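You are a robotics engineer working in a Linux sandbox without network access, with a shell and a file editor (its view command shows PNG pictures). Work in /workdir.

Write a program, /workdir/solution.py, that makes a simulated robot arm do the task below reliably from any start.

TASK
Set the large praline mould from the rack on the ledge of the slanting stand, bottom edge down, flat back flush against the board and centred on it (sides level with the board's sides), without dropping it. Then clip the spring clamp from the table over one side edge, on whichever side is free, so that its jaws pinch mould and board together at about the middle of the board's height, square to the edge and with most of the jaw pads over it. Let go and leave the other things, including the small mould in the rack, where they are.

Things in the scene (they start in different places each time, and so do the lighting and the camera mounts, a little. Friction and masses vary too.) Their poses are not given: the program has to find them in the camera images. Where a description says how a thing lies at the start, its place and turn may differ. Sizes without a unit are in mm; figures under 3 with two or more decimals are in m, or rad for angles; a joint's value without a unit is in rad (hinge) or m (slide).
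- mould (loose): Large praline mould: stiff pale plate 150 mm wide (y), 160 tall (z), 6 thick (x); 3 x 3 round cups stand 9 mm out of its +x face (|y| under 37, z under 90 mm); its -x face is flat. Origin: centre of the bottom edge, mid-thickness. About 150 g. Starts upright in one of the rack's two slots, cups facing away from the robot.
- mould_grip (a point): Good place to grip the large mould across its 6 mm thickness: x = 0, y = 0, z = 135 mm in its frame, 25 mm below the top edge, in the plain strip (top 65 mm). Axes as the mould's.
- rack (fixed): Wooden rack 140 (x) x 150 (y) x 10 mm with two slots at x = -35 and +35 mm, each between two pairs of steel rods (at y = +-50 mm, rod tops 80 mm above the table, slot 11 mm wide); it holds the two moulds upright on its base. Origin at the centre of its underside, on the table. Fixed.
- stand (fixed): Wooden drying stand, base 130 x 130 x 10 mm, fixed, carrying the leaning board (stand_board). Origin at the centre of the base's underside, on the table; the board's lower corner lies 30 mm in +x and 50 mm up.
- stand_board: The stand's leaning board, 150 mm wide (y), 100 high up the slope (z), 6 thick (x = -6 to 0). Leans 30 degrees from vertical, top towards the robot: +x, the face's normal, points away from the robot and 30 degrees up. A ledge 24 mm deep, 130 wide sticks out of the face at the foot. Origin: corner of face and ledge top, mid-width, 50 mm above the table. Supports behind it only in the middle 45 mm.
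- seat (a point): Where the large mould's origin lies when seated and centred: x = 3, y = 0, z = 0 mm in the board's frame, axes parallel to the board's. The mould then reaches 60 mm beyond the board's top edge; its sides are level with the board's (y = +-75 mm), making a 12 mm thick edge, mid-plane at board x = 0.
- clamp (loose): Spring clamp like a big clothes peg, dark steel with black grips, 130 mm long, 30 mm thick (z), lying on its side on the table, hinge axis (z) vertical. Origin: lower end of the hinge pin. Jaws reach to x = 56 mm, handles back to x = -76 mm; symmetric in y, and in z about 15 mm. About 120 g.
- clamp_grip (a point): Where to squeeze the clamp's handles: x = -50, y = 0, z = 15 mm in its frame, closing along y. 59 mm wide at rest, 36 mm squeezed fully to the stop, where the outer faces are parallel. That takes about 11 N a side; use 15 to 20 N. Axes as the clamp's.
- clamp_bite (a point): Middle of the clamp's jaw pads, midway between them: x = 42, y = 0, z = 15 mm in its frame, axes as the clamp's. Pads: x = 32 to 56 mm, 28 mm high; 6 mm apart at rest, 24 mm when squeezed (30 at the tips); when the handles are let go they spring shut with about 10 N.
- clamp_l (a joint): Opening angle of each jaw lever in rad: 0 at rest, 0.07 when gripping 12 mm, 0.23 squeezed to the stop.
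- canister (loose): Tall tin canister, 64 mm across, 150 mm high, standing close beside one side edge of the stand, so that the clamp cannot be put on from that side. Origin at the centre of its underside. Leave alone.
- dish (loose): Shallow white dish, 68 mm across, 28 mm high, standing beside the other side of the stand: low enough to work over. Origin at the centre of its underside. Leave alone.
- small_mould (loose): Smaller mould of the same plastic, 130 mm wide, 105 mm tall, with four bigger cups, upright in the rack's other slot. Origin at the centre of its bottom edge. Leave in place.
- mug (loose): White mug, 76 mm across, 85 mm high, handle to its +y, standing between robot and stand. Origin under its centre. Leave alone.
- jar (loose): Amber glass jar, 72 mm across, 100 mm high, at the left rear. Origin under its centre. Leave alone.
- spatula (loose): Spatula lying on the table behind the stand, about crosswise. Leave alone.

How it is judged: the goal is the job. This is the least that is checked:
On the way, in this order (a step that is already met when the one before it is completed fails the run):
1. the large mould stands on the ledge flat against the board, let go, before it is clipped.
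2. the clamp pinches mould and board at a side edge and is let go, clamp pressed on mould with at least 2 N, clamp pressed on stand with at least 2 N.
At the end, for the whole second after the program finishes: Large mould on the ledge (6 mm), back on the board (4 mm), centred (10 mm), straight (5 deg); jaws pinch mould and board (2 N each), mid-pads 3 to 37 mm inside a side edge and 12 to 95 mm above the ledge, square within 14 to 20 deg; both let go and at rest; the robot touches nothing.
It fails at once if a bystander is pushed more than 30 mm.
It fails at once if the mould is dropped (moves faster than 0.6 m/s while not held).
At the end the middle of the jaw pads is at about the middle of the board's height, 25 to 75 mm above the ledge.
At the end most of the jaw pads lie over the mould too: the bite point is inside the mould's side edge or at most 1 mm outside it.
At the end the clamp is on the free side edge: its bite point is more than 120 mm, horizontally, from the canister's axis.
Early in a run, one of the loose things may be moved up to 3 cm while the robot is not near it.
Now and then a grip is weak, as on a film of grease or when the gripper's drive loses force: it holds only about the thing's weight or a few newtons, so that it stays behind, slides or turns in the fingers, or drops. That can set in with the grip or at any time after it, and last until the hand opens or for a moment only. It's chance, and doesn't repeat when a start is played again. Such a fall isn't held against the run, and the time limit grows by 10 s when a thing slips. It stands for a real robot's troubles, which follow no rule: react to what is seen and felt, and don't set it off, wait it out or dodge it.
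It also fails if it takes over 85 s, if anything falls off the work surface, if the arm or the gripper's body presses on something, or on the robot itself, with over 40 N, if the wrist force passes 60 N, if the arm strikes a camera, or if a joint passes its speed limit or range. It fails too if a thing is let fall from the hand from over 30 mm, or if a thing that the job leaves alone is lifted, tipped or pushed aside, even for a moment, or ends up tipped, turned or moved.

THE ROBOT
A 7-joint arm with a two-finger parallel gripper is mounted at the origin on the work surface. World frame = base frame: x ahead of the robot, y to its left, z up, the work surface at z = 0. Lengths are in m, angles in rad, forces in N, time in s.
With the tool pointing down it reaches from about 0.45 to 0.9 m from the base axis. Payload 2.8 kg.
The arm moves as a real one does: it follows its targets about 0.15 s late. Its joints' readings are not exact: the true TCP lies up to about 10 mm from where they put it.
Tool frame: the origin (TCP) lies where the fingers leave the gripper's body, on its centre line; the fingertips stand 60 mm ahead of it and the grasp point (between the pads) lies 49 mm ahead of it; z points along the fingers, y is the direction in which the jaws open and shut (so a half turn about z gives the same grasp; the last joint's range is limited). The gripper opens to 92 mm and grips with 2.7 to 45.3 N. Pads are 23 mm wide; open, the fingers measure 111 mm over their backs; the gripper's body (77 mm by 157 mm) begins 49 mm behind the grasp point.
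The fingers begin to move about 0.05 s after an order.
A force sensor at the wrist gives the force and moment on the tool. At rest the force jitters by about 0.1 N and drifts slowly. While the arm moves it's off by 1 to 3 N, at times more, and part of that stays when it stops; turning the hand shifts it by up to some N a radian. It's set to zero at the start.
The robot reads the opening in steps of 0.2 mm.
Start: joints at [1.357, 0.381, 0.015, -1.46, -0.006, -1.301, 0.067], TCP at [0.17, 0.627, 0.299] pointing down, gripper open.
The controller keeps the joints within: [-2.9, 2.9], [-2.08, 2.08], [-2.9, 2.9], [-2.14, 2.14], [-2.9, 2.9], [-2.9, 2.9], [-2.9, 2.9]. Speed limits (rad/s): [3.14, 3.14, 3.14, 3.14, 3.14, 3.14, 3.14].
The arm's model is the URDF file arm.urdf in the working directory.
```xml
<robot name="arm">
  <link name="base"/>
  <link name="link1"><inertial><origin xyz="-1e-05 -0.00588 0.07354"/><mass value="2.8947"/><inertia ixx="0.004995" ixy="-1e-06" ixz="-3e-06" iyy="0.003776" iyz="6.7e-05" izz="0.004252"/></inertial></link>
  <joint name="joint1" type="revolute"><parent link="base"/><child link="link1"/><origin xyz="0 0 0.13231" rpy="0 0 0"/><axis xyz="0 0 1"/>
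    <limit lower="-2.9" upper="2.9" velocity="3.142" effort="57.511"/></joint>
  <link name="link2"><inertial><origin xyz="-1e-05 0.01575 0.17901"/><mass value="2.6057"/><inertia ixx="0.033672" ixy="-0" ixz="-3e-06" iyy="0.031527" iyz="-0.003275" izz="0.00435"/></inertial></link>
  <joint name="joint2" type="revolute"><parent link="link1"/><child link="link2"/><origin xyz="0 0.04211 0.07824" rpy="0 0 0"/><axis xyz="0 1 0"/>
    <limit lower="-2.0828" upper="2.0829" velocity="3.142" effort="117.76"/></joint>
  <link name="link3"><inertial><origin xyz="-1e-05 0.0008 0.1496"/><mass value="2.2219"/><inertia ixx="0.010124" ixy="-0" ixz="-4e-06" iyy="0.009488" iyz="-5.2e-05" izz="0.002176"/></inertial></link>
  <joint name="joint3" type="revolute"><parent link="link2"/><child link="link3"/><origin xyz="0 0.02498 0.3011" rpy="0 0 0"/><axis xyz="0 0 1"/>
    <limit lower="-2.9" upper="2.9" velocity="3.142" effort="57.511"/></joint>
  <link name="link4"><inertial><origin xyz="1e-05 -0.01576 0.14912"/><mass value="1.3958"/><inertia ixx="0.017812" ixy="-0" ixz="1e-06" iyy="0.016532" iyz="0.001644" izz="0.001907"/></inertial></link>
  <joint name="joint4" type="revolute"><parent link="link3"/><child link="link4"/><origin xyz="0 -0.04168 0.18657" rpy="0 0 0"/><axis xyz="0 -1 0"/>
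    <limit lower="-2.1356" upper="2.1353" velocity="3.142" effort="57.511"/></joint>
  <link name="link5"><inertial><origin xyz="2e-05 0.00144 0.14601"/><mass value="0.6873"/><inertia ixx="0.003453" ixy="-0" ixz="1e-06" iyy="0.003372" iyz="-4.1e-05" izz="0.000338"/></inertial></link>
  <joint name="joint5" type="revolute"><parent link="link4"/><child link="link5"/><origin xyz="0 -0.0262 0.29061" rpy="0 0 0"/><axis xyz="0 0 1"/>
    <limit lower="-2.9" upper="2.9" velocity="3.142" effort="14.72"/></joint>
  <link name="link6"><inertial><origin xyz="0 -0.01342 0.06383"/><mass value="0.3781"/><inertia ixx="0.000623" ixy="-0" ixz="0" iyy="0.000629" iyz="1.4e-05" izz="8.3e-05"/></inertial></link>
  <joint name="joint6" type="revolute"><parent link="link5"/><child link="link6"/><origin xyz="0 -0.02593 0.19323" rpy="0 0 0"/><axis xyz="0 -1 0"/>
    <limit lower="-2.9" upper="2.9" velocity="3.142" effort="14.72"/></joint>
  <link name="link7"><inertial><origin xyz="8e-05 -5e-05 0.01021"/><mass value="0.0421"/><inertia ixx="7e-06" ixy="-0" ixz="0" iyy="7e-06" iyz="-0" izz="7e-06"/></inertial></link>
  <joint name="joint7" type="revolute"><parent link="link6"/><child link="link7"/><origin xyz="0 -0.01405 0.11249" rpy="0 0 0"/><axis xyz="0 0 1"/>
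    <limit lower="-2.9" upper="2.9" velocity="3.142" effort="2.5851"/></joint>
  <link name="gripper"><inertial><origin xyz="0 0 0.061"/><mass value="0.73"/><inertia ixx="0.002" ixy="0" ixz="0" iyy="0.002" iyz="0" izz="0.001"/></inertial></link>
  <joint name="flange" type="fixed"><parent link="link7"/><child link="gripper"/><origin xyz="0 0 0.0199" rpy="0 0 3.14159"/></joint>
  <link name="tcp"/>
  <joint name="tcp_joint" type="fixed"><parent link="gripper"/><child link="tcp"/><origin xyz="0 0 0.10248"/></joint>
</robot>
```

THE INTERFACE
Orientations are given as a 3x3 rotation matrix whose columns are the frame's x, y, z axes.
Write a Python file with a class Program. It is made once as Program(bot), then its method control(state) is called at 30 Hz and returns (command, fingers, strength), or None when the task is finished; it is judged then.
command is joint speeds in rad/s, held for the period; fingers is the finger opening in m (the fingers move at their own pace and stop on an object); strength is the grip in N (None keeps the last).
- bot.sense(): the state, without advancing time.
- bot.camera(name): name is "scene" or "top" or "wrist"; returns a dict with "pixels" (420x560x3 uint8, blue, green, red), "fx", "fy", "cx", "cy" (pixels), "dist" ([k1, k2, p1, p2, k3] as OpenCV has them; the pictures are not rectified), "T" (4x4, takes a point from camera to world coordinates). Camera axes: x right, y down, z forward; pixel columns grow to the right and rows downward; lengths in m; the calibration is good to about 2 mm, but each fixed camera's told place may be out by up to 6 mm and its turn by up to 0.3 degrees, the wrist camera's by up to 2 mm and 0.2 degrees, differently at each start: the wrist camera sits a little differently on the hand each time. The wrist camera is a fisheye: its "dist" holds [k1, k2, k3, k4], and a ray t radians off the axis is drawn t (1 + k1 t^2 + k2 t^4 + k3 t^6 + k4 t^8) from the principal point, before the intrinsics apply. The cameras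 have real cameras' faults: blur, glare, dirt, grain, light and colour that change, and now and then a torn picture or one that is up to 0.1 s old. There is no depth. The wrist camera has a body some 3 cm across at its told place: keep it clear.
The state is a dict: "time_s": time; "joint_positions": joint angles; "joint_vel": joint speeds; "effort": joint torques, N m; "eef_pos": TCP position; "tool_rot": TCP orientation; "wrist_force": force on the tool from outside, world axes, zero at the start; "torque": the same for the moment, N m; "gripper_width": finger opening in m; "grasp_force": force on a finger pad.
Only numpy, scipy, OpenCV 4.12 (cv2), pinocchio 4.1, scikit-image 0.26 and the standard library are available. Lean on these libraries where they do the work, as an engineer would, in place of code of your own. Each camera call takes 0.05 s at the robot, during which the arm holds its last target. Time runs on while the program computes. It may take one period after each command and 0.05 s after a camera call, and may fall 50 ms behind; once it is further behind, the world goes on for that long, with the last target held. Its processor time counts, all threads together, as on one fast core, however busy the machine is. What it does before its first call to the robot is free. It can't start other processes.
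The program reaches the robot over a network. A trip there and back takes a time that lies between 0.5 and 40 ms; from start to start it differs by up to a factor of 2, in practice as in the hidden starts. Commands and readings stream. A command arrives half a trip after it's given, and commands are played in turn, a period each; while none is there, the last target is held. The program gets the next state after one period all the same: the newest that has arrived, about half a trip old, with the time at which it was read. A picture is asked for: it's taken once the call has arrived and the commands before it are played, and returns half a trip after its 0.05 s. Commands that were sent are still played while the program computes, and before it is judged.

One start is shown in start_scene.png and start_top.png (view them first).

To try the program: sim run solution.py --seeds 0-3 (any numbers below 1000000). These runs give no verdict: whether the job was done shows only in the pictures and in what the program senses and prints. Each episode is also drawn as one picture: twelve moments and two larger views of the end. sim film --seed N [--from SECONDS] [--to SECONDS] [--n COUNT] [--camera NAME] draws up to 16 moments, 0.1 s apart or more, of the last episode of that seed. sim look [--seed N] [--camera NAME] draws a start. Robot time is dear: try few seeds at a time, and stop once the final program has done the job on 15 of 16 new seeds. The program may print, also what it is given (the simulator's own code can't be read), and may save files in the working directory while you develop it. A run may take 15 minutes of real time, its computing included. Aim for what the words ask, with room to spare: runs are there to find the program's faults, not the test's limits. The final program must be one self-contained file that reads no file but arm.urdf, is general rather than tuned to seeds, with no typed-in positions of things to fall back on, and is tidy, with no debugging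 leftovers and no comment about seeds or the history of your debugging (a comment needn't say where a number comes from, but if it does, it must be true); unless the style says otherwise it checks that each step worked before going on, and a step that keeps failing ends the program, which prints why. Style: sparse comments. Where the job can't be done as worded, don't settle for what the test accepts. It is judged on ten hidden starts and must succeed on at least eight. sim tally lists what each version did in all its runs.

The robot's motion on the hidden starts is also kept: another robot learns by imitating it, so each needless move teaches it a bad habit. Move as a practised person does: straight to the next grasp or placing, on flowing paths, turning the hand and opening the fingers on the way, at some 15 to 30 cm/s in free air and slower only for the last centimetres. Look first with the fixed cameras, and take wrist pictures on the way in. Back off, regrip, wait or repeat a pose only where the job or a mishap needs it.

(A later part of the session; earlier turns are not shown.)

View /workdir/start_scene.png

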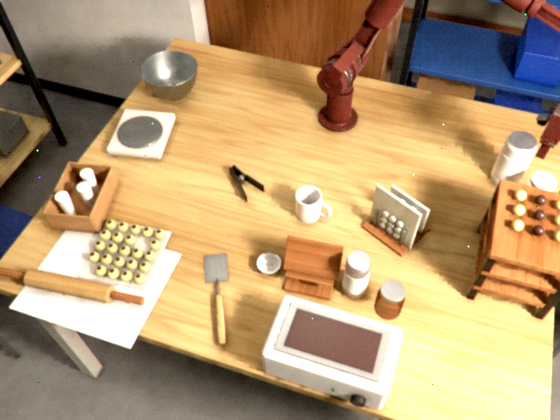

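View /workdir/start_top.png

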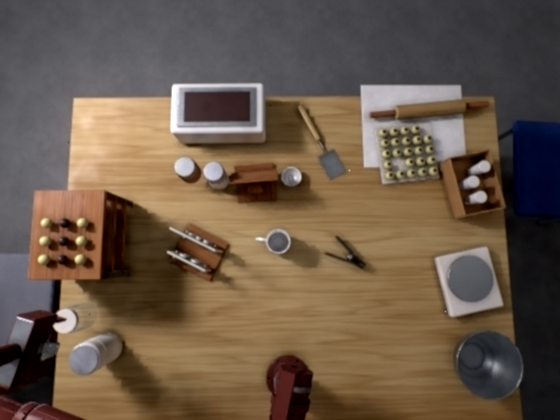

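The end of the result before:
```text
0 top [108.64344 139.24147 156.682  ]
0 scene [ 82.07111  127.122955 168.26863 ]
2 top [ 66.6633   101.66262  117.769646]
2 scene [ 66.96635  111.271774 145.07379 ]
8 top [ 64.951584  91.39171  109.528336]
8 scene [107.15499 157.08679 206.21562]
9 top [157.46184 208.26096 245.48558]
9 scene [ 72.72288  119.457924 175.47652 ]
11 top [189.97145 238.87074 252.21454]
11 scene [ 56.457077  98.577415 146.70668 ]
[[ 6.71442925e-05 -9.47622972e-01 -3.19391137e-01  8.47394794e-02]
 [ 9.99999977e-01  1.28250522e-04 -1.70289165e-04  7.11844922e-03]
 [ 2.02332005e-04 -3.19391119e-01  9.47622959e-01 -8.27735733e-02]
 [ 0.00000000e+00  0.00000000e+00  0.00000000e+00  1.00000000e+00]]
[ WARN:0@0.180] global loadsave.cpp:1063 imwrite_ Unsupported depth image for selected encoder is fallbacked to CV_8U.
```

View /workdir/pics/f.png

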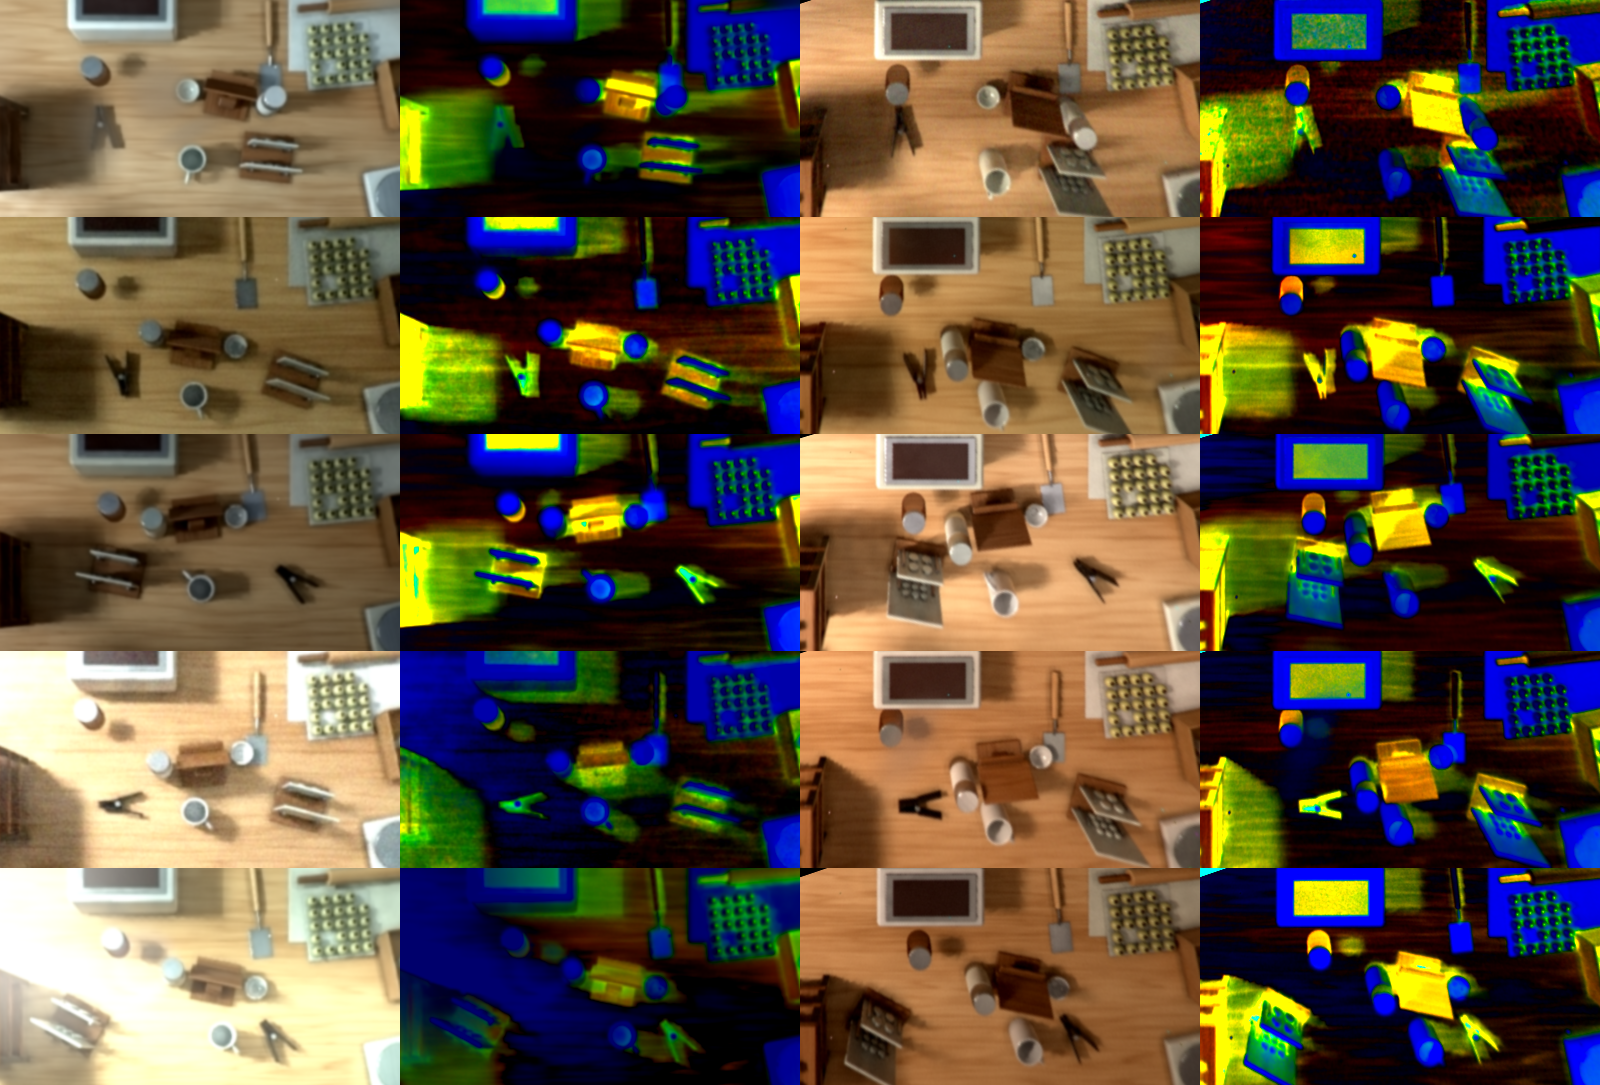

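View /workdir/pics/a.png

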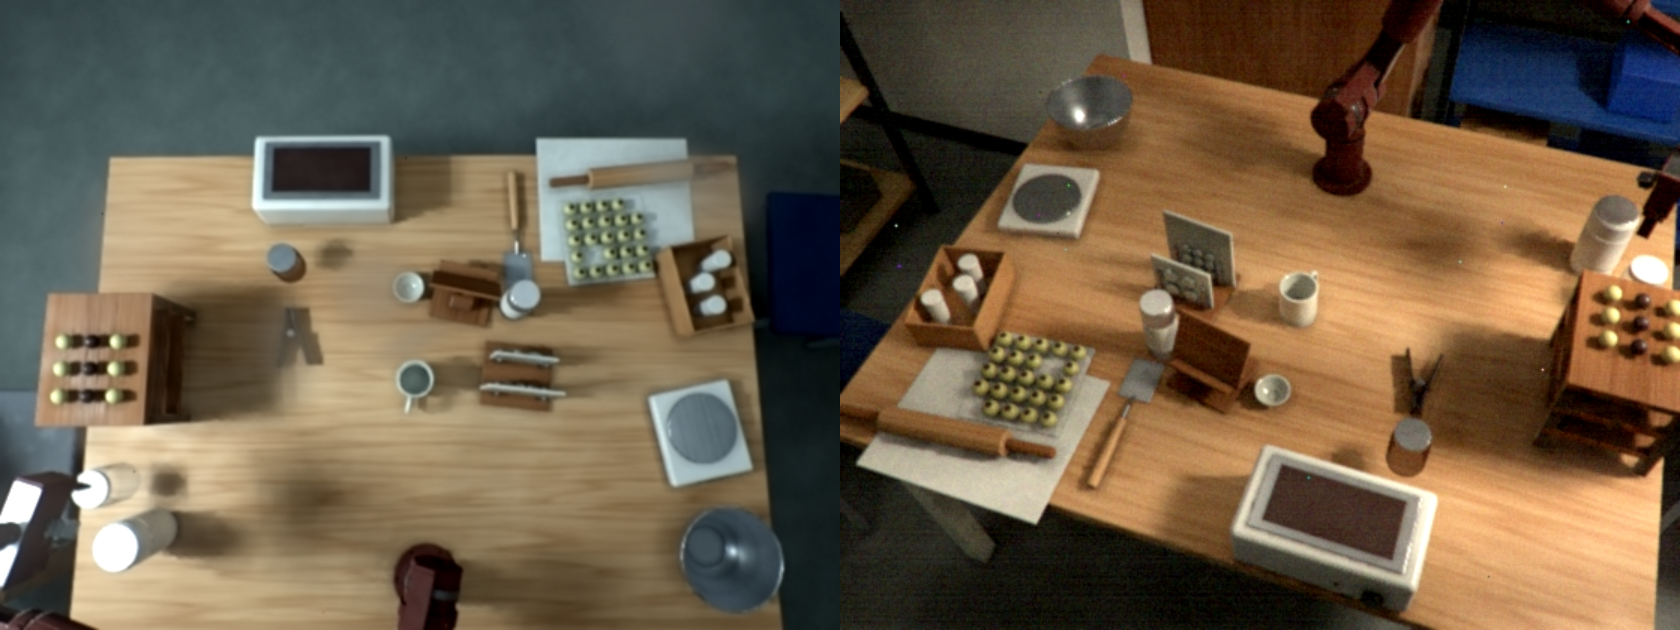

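```bash
cd /workdir; cat > f2.py <<'E'
import pickle,cv2,numpy as np
d=pickle.load(open(f'd/s0.pkl','rb'))
def ray(c,u):
    K=np.array([[c['fx'],0,c['cx']],[0,c['fy'],c['cy']],[0,0,1]])
    x=cv2.undistortPoints(np.array([[u]],float)/1.5,K,c['dist'])[0,0];return c['T'][:3,3],c['T'][:3,:3]@[*x,1]
def tri(a,b):
    o,u=ray(d['top'],a);p,v=ray(d['scene'],(b[0]-840,b[1]));t=np.linalg.lstsq(np.c_[u,-v],p-o,rcond=None)[0];return np.round(o+t[0]*u,3),np.round(p+t[1]*v,3)
print('shelf',tri((147,423),(1582,273)),tri((153,295),(1558,383)),tri((113,396),(1612,294)))
print('tall',tri((115,548),(1615,211)),'oven',tri((392,205),(1268,449)))
print('pin',tri((292,331),(1420,384)),'can',tri((524,295),(1156,303)),'dish',tri((409,287),(1272,390)))
print('mould',tri((481,386),(1232,232)),tri((565,394),(1165,213)))
print('board',tri((434,277),(1250,345)),tri((501,288),(1180,312)))
E
python3 f2.py
```

```text
shelf (array([0.336, 0.513, 0.225]), array([0.334, 0.522, 0.23 ])) (array([0.574, 0.516, 0.229]), array([0.576, 0.509, 0.226])) (array([0.385, 0.568, 0.248]), array([0.384, 0.571, 0.25 ]))
tall (array([0.108, 0.578, 0.183]), array([0.108, 0.579, 0.183])) oven (array([0.785, 0.069, 0.121]), array([0.781, 0.087, 0.12 ]))
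pin (array([0.528, 0.292, 0.04 ]), array([0.525, 0.3  , 0.042])) can (array([ 0.582, -0.197,  0.158]), array([ 0.581, -0.195,  0.158])) dish (array([0.624, 0.035, 0.039]), array([0.623, 0.041, 0.039]))
mould (array([ 0.401, -0.103,  0.191]), array([ 0.403, -0.111,  0.192])) (array([ 0.384, -0.266,  0.177]), array([ 0.383, -0.258,  0.176]))
board (array([ 0.62 , -0.017,  0.159]), array([ 0.616, -0.002,  0.158])) (array([ 0.595, -0.15 ,  0.168]), array([ 0.593, -0.142,  0.166]))
```

```bash
cd /workdir; cat > ex1.py <<'E'
import numpy as np, pickle, pinocchio as pin
from scipy.spatial.transform import Rotation as Rot
m=pin.buildModelFromUrdf('arm.urdf');D=m.createData();F=m.getFrameId('tcp')
def ik(q,p,R):
    q=q.copy()
    for i in range(60):
        J=pin.computeFrameJacobian(m,D,q,F,pin.LOCAL_WORLD_ALIGNED);pin.framesForwardKinematics(m,D,q);T=D.oMf[F]
        e=np.r_[p-T.translation,pin.log3(R@T.rotation.T)]
        Ji=J.T@np.linalg.inv(J@J.T+1e-4*np.eye(6)); n=np.zeros(7);n[2]=-q[2]*.3
        dq=Ji@e+(np.eye(7)-Ji@J)@n; q+=dq*min(1,.3/abs(dq).max()); q[3]=max(q[3],-2.12)
    return q
def R(yaw,lean=0,lyaw=0):
    return (Rot.from_euler('z',lyaw)*Rot.from_euler('y',-lean)*Rot.from_euler('z',yaw-lyaw)*Rot.from_euler('x',np.pi)).as_matrix()
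class Program:
    def __init__(s,bot):
        s.bot=bot;s.g=s.job();s.q=bot.sense()['joint_positions'].copy();s.log=[];s.pics=[];s.w=.09
    def go(s,p,Rm,T=1.5,shots=()):
        q0=s.q.copy();q1=ik(q0,np.array(p),Rm);n=int(T*30);print(np.round(q1,2))
        for i in range(1,n+1):
            u=i/n;u=u*u*(3-2*u)
            if i in shots: s.shot()
            yield q0+(q1-q0)*u
        for i in range(15): yield q1
        s.shot()
    def shot(s):
        a=s.bot.sense();c=s.bot.camera('wrist');s.pics.append((c,a,s.bot.sense()))
    def job(s):
        yield from s.go([.25,.52,.40],R(1.3),1)
        yield from s.go([.5,.29,.25],R(0),2)
        yield from s.go([.48,.29,.15],R(0),1,(10,20))
        yield from s.go([.47,.29,.10],R(0),1)
        yield from s.go([.53,.2,.16],R(1.57),1.5)
        yield from s.go([.5,0,.36],R(1.5),1.5)
        yield from s.go([.50,-.075,.34],R(1.4,.52,-.17),1.5)
        yield from s.go([.55,-.075,.26],R(1.4,.52,-.17),1.5,(15,30))
        yield from s.go([.57,.07,.22],R(-1.74,.52,-.17),2.5)
        yield from s.go([.74,-.09,.26],R(-.17),2)
        yield from s.go([.42,-.19,.32],R(1.5),2)
        yield from s.go([.41,-.19,.26],R(1.5),1)
        pickle.dump((s.pics,s.log),open('d/ex1.pkl','wb'))
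    def control(s,st):
        q=next(s.g,None)
        if q is None: return None
        v=(q-s.q)*30;s.q=q;s.log.append((q,st));return v,s.w,20
E
sim run ex1.py --seeds 0; python3 -c "
import pickle,cv2,numpy as np
P,L=pickle.load(open('d/ex1.pkl','rb'))
ims=[p[0]['pixels'][:330] for p in P];ims+=[0*ims[0]]*(-len(ims)%3)
cv2.imwrite('pics/a.png',np.vstack([np.hstack(ims[k:k+3]) for k in range(0,len(ims),3)]))
np.set_printoptions(precision=4,suppress=True,linewidth=150)
for q,s in L[95:215:2]: print(round(s['time_s'],3),(q-s['joint_positions'])*1e3,s['wrist_force'].round(1))
"
```

View /workdir/pics/a.png

```text
seed 0: ran (26.78 s)
  peaks (forces smoothed over 0.04 s; joint_speed as a share of its limit): {'wrist_N': 1.0, 'joint_speed': 0.7}
  printed:
    [ 1.19  0.2  -0.   -1.49  0.   -1.46 -0.11]
    [ 0.6   0.28 -0.   -1.71  0.   -1.16  0.6 ]
    [ 0.62  0.35  0.   -1.85 -0.   -0.94  0.62]
    [ 0.63  0.4   0.   -1.9  -0.   -0.84  0.63]
    [ 0.43  0.35  0.   -1.83 -0.   -0.97 -1.14]
    [ 0.08  0.05 -0.   -1.73  0.   -1.36 -1.42]
    [-0.04 -0.15 -0.   -2.04 -0.1  -0.74 -1.38]
    [-0.03  0.03  0.   -2.06 -0.13 -0.54 -1.34]
    [ 0.27  0.13 -0.   -2.08 -0.45 -0.51  2.36]
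    [-0.07  0.6   0.   -1.22 -0.   -1.32  0.1 ]
    [-0.34 -0.01 -0.   -1.88 -0.   -1.27 -1.84]
    [-0.34  0.02 -0.   -1.98  0.   -1.14 -1.84]
seed 0 drawn, picture: /workdir/pics/film_15_0.png
1 run
3.225 [-51.279   11.6692   3.2572 -22.6359   2.5678  30.5405  61.4147] [ 1.2 -2.2  0.6]
3.292 [-44.2735  10.7001   3.2574 -20.0404   2.5783  27.0243  53.2271] [ 1.5 -1.4 -0.4]
3.358 [-36.505    9.6262   3.2615 -17.1768   2.5764  23.1334  44.1516] [ 1.  -2.4 -0.5]
3.425 [-28.1452   8.39     3.2807 -14.0597   2.5921  18.8359  34.9803] [ 0.9 -1.6  0.2]
3.492 [-19.511    6.893    3.2759 -10.6925   2.5943  14.1336  24.9609] [ 1.2 -0.8 -0.5]
3.558 [-10.8232   5.3393   3.2686  -7.2357   2.5921   9.3322  14.4796] [ 1.6 -2.3 -0.5]
3.625 [-5.0499  4.2012  3.2689 -4.8472  2.5895  5.9878  7.2181] [ 1.1 -2.1 -1. ]
3.692 [-2.3654  3.5716  3.2435 -3.6296  2.5649  4.1676  3.4048] [ 1.2 -1.6 -0.2]
3.758 [-1.5283  3.2785  3.2307 -3.1312  2.5538  3.2907  1.7093] [ 1.2 -1.3 -0.2]
3.825 [-1.4509  3.1445  3.2054 -2.9329  2.5288  2.9038  1.0329] [ 1.1 -1.4 -0.2]
3.892 [-1.45    3.06    3.2123 -2.8442  2.5436  2.7448  0.821 ] [ 1.2 -1.3 -0.3]
3.958 [-1.4479  2.9919  3.2107 -2.7871  2.5389  2.6753  0.7898] [ 1.2 -1.4 -0.1]
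4.025 [-1.4455  2.9456  3.2055 -2.7499  2.5358  2.6545  0.7894] [ 1.1 -1.2 -0.1]
4.15 [-1.1941  3.8094  3.213  -4.4951  2.5365  5.3524  1.0441] [ 1.  -1.1 -0.1]
4.217 [-0.4649  6.3668  3.1153 -9.3919  2.752  12.7533  1.768 ] [ 1.4 -1.3  0.2]
4.283 [  0.6256   9.8983   2.8619 -16.0969   2.7952  22.588    2.8762] [ 1.3 -1.3  0.1]
4.35 [  2.053   13.5065   2.7168 -22.9139   2.8223  32.7612   4.0135] [ 1.1 -1.7 -0.4]
4.417 [  3.5945  16.6526   2.68   -28.9187   2.8481  41.9527   4.8761] [ 0.7 -1.   0.2]
4.542 [  3.7879  15.6863   2.4998 -27.4814   2.7947  41.4235   4.7974] [ 1.4 -0.9 -0.3]
4.608 [  4.5553  19.2994   2.495  -34.3415   2.8571  50.5091   5.6767] [ 1.5 -0.9  0.5]
4.675 [  4.888   21.4902   2.4919 -38.4883   2.842   56.5385   6.2443] [ 1.2 -1.7  0.2]
4.742 [  4.8902  22.3358   2.4839 -40.0914   2.8297  59.2888   6.4993] [ 1.4 -1.9  0.3]
4.808 [  4.6369  22.1737   2.4727 -39.8488   2.8262  59.2681   6.4928] [ 1.  -1.9 -0.1]
4.933 [  2.859   16.3056   2.2992 -29.0853   2.7966  44.9416   5.0734] [ 1.5 -0.6 -0.3]
5.0 [  2.9003  17.2634   2.3126 -30.7086   2.8518  46.4847   5.1902] [ 1.4 -1.8  0.2]
5.067 [  2.4985  16.3009   2.3007 -28.7936   2.8365  41.6301   4.8636] [ 1.6 -1.8 -0.6]
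5.133 [  1.7586  13.7467   2.2952 -23.739    2.8258  34.4962   4.1745] [ 0.4 -1.6 -0.9]
5.2 [  0.7451  10.0517   2.2924 -16.6815   2.8289  24.1836   3.1946] [ 1.  -2.1 -0.5]
5.267 [-0.2289  6.5197  2.2917 -9.9642  2.8263 14.2329  2.248 ] [ 1.5 -2.  -0.2]
5.333 [-0.8186  4.3862  2.2954 -5.9198  2.8271  8.0993  1.6631] [ 1.2 -1.2 -0.7]
5.4 [-1.1002  3.4751  2.2928 -4.112   2.835   4.9758  1.3667] [ 1.1 -0.9 -0.4]
5.467 [-1.2175  3.1692  2.2973 -3.394   2.8412  3.5475  1.2269] [ 1.1 -1.3  0.1]
5.533 [-1.2492  3.0814  2.2955 -3.0988  2.847   2.9432  1.1694] [ 1.3 -1.4 -0.1]
5.6 [-1.2557  3.048   2.2988 -2.9484  2.8455  2.7024  1.1433] [ 1.2 -1.5 -0. ]
5.667 [-1.2576  3.0213  2.3001 -2.8612  2.8532  2.6195  1.1375] [ 1.3 -1.4  0.2]
5.733 [-1.2196  3.1629  2.3025 -2.9802  2.8515  2.9449  1.1729] [ 1.4 -1.5  0.3]
5.858 [-0.9613  4.4165  2.2961 -4.2547  2.8518  5.6058  1.4328] [ 1.3 -1.2  0. ]
5.925 [-0.4798  6.6946  2.2969 -6.5852  2.8581 10.1391  1.9169] [ 1.5 -1.4  0.3]
5.992 [ 0.0675  9.3391  2.3065 -9.2826  2.8661 15.316   2.383 ] [ 1.6 -1.   0.3]
6.058 [  0.5251  11.8189   2.3046 -11.7943   2.8629  20.2815   2.8618] [ 1.4 -1.1  0.1]
6.125 [  0.9272  13.9005   2.301  -13.9045   2.8642  24.5579   3.2772] [ 1.2 -1.  -0. ]
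6.192 [  1.236   15.4921   2.3016 -15.5308   2.8616  27.9195   3.6019] [ 1.3 -1.8  0.3]
6.258 [  1.4516  16.5773   2.2947 -16.6529   2.8605  30.2772   3.8299] [ 0.8 -1.7  0.1]
6.325 [  1.5629  17.1374   2.2907 -17.2508   2.8626  31.5827   3.9592] [ 0.8 -1.4  0.8]
6.392 [  1.5758  17.1853   2.2878 -17.3294   2.8622  31.8183   3.9828] [ 1.3 -1.6  0.1]
6.458 [  1.487   16.7251   2.2909 -16.8753   2.8611  30.9886   3.906 ] [ 1.1 -1.4 -0.1]
6.525 [  1.3003  15.7294   2.2867 -15.8869   2.868   29.0779   3.7214] [ 0.8 -2.  -0.1]
6.592 [  1.008   14.226    2.2841 -14.3642   2.8632  26.0938   3.4285] [ 1.  -1.4 -0.3]
6.658 [  0.6075  12.2003   2.2838 -12.302    2.8696  22.0434   3.0325] [ 1.9 -1.   0. ]
6.725 [ 0.1052  9.6469  2.2788 -9.6985  2.8646 16.9142  2.5322] [ 1.6 -1.2  0.1]
6.792 [-0.4671  6.751   2.2779 -6.7464  2.8713 11.0779  1.9667] [ 0.8 -1.4 -0.2]
6.858 [-0.8806  4.6648  2.28   -4.6099  2.8699  6.8551  1.551 ] [ 1.1 -1.2 -0.1]
6.925 [-1.0987  3.5954  2.278  -3.5253  2.8704  4.5446  1.3253] [ 0.9 -0.9  0.2]
6.992 [-1.193   3.1847  2.2828 -3.0874  2.8782  3.438   1.2131] [ 1.1 -1.1  0.2]
7.058 [-1.2305  3.046   2.2843 -2.9152  2.8786  2.9485  1.1711] [ 1.  -1.1  0. ]
7.125 [-1.246   2.9986  2.2775 -2.8335  2.8835  2.7487  1.1533] [ 0.9 -1.2  0.1]
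7.192 [-1.2478  2.9771  2.2829 -2.7809  2.8791  2.6653  1.139 ] [ 1.1 -1.1  0.2]
7.258 [-1.2497  2.951   2.2831 -2.7509  2.8821  2.6414  1.1376] [ 0.9 -1.1  0.1]
7.383 [-2.3591  2.5821  2.2799 -2.2728  2.877   1.8677 -9.0035] [ 1.1 -1.3  0.1]
7.45 [ -5.567    1.6478   2.2879  -1.0108   2.8805  -0.309  -38.1719] [ 1.1 -1.2  0.1]
```

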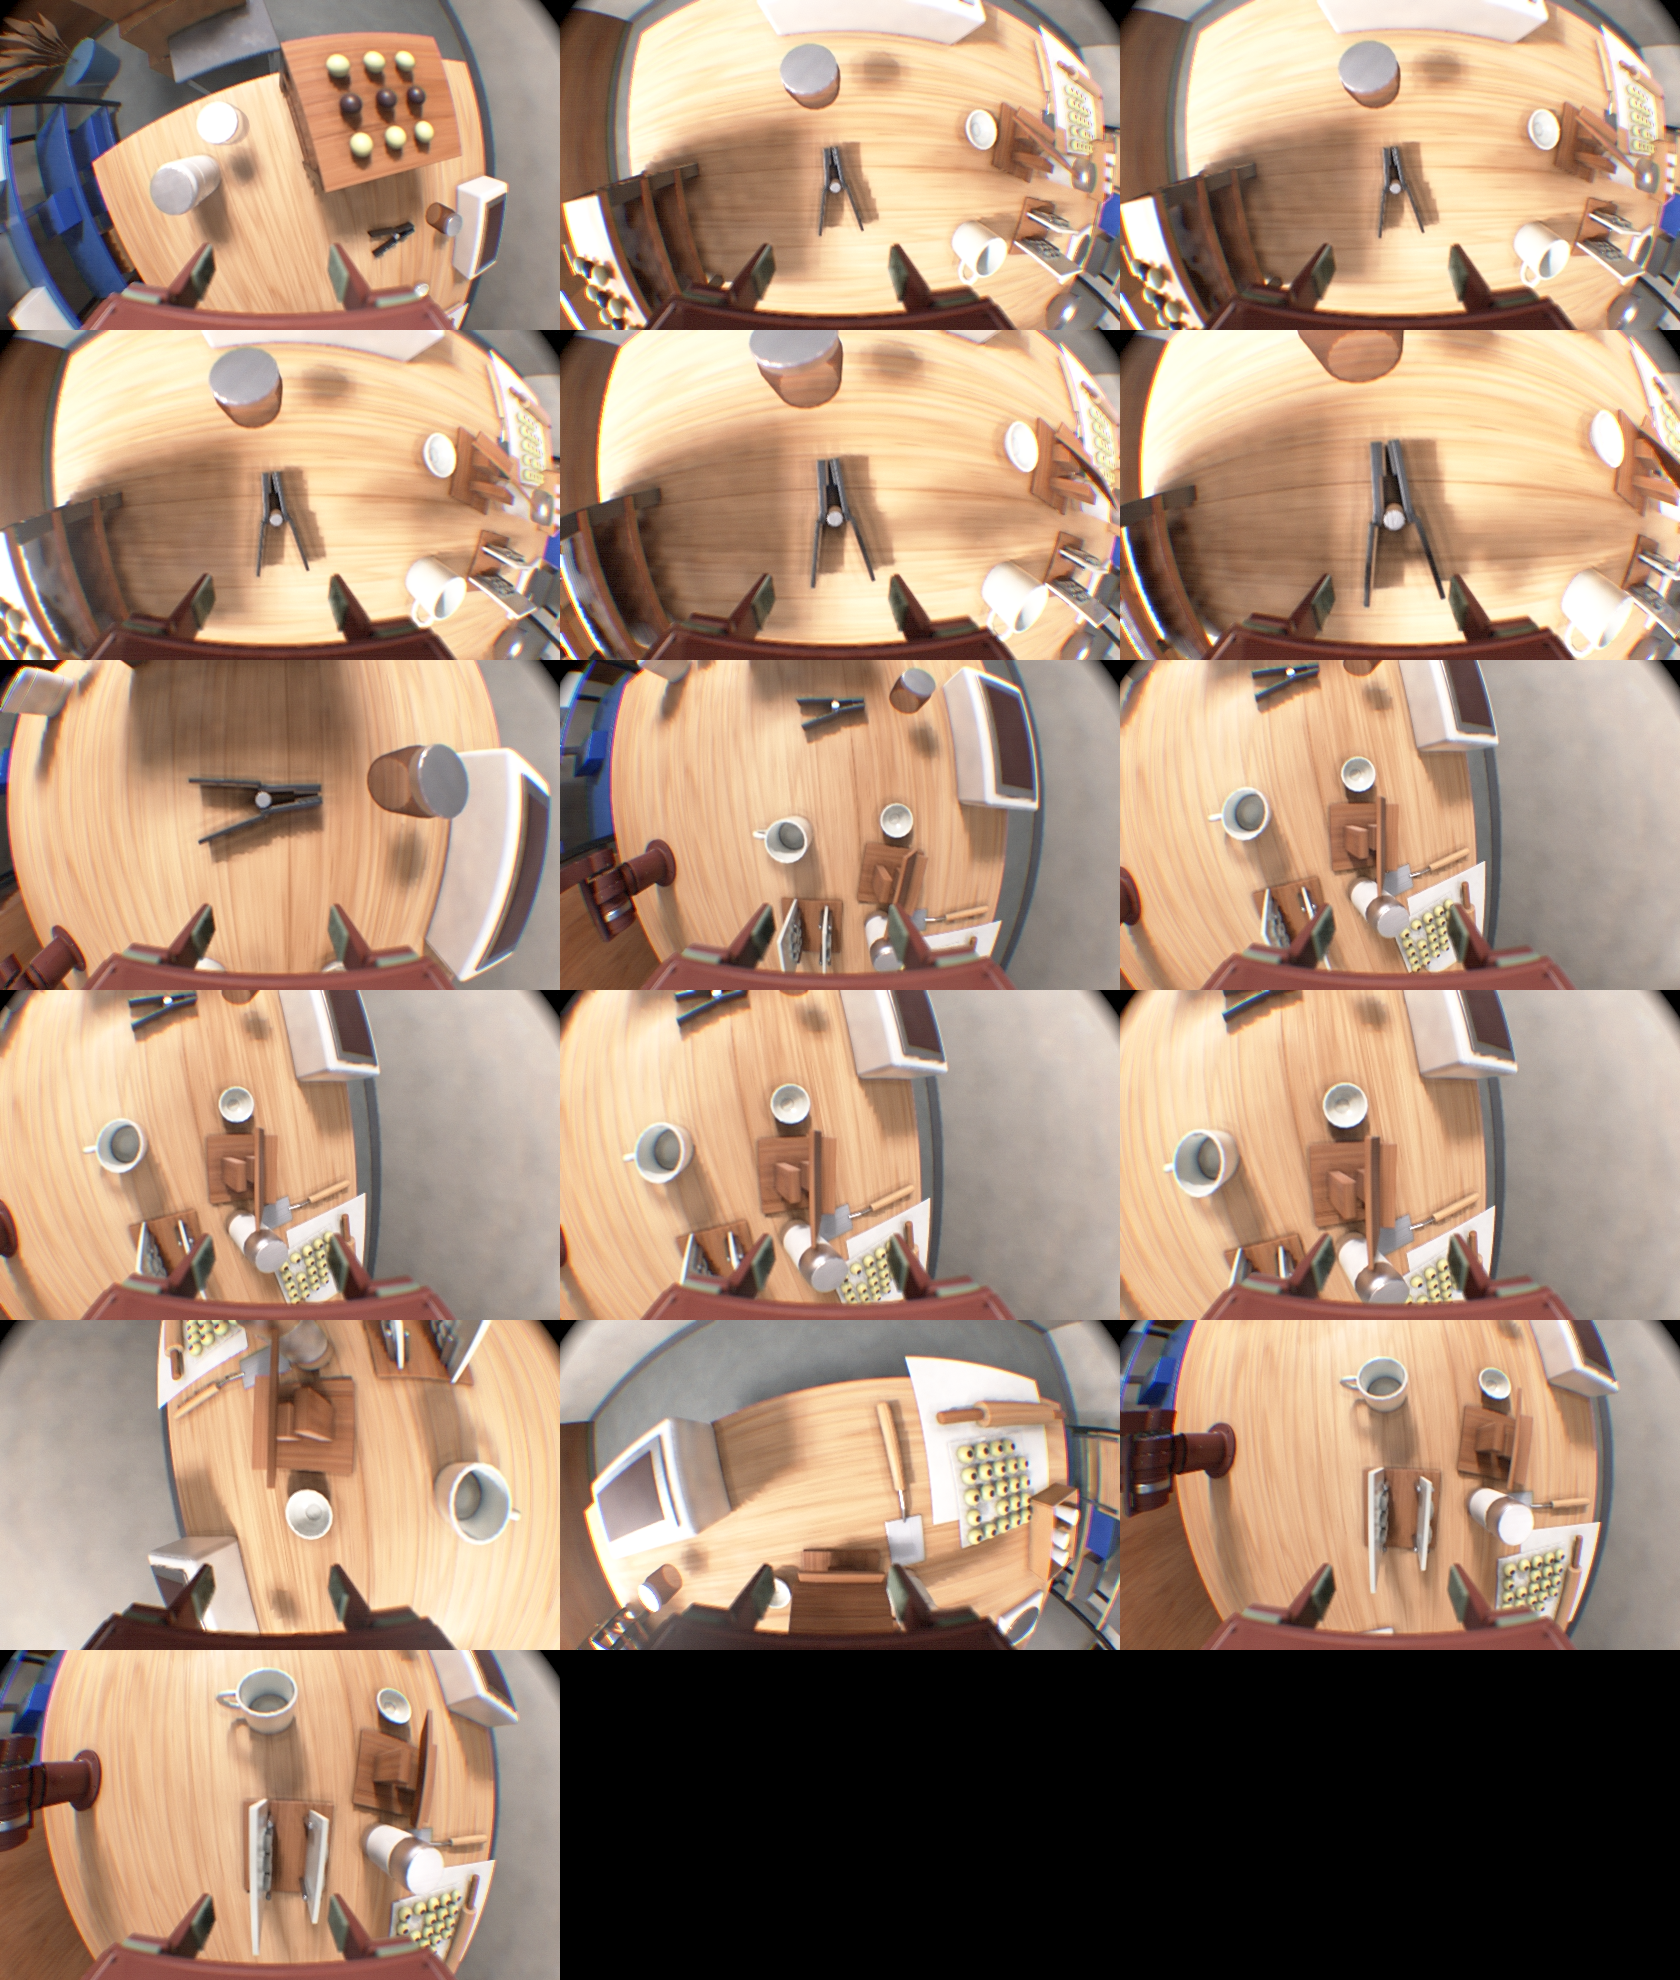

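```bash
cd /workdir; cat > f3.py <<'E'
import pickle,cv2,numpy as np
P,L=pickle.load(open('d/ex1.pkl','rb'))
print(L[0][0],L[0][1]['joint_positions'],L[1][1]['joint_positions'],L[3][1]['joint_positions'])
def proj(c,P):
    T=c['T'];p=(P-T[:3,3])@T[:3,:3]; r=np.hypot(p[...,0],p[...,1]);t=np.arctan2(r,p[...,2]);k=c['dist']
    s=t*(1+k[0]*t**2+k[1]*t**4+k[2]*t**6+k[3]*t**8)/r
    return p[...,:2]*s[...,None]*[c['fx'],c['fy']]+[c['cx'],c['cy']]
def ray(c,u):
    K=np.array([[c['fx'],0,c['cx']],[0,c['fy'],c['cy']],[0,0,1]])
    x=cv2.fisheye.undistortPoints(np.array([[u]],float),K,c['dist'])[0,0];d=c['T'][:3,:3]@[*x,1];return c['T'][:3,3],d/np.linalg.norm(d)
def tri(*a):
    A=0;b=0
    for i,u in a:
        o,d=ray(P[i][0],u);M=np.eye(3)-np.outer(d,d);A=A+M;b=b+M@o
    return np.linalg.solve(A,b)
print(tri((5,(274,190)),(6,(263,140)),(1,(275,187))))
print(tri((5,(247,276)),(6,(189,119))),tri((5,(256,113)),(6,(321,128))))
ims=[]
for i in (5,6):
    X,Y=np.meshgrid(np.arange(-.09,.07,.0002),np.arange(.05,-.05,-.0002))
    a=.075;W=np.stack([.5285+X*np.cos(a)-Y*np.sin(a),.2965+X*np.sin(a)+Y*np.cos(a),0*X+.032],-1)
    uv=proj(P[i][0],W).astype('f4');im=cv2.remap(P[i][0]['pixels'],uv[...,0],uv[...,1],cv2.INTER_CUBIC)
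    im[::50,::5]=(0,255,0);im[::5,::50]=(0,255,0);ims.append(im)
z=lambda i,x,y:cv2.resize(P[i][0]['pixels'][y:y+160,x:x+160],None,fx=5,fy=5,interpolation=cv2.INTER_CUBIC)
cv2.imwrite('pics/a.png',np.vstack([np.hstack(ims),np.hstack([z(11,160,130),z(12,220,15)]),np.hstack([z(14,200,125),z(15,210,145)])]))
for c,a,b in P: 
    T=np.eye(4);T[:3,:3]=b['tool_rot'];T[:3,3]=b['eef_pos'];print(a['time_s'],b['time_s'],(np.linalg.inv(T)@c['T'])[:3,3].round(4))
E
python3 f3.py
```

View /workdir/pics/a.png

```text
[ 1.3556116   0.38311038  0.01765781 -1.46265382 -0.00306792 -1.29876598
  0.0677702 ] [ 1.35614211  0.38372392  0.01771555 -1.46257326 -0.00307795 -1.29824259
  0.06834046] [ 1.35614109  0.38365976  0.01769489 -1.4625107  -0.00310857 -1.2982335
  0.06833352] [ 1.35614859  0.38371068  0.01770551 -1.46255749 -0.00308244 -1.29823641
  0.06833464]
[0.52420063 0.2855426  0.04862747]
[0.44853725 0.30981418 0.03684083] [0.57187758 0.29505793 0.06969881]
1.5 1.5583 [ 0.0849  0.0066 -0.0827]
4.0583 4.1167 [ 0.0847  0.0071 -0.0828]
4.4167 4.475 [ 0.0853  0.0072 -0.0872]
4.8083 4.8667 [ 0.0863  0.0072 -0.09  ]
5.7333 5.7917 [ 0.0847  0.0071 -0.0828]
7.2917 7.35 [ 0.0847  0.0071 -0.0827]
9.35 9.4167 [ 0.0848  0.007  -0.0825]
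11.4167 11.4833 [ 0.0852  0.0069 -0.0827]
13.4833 13.55 [ 0.0847  0.0071 -0.0827]
14.0167 14.0833 [ 0.0844  0.0068 -0.0868]
14.5833 14.65 [ 0.0842  0.0071 -0.088 ]
15.6833 15.75 [ 0.0851  0.0071 -0.0828]
18.75 18.8083 [ 0.0848  0.0071 -0.0827]
21.3083 21.3667 [ 0.0847  0.0071 -0.0827]
23.8667 23.925 [ 0.0845  0.0071 -0.0828]
25.425 25.4833 [ 0.0844  0.007  -0.0827]
```

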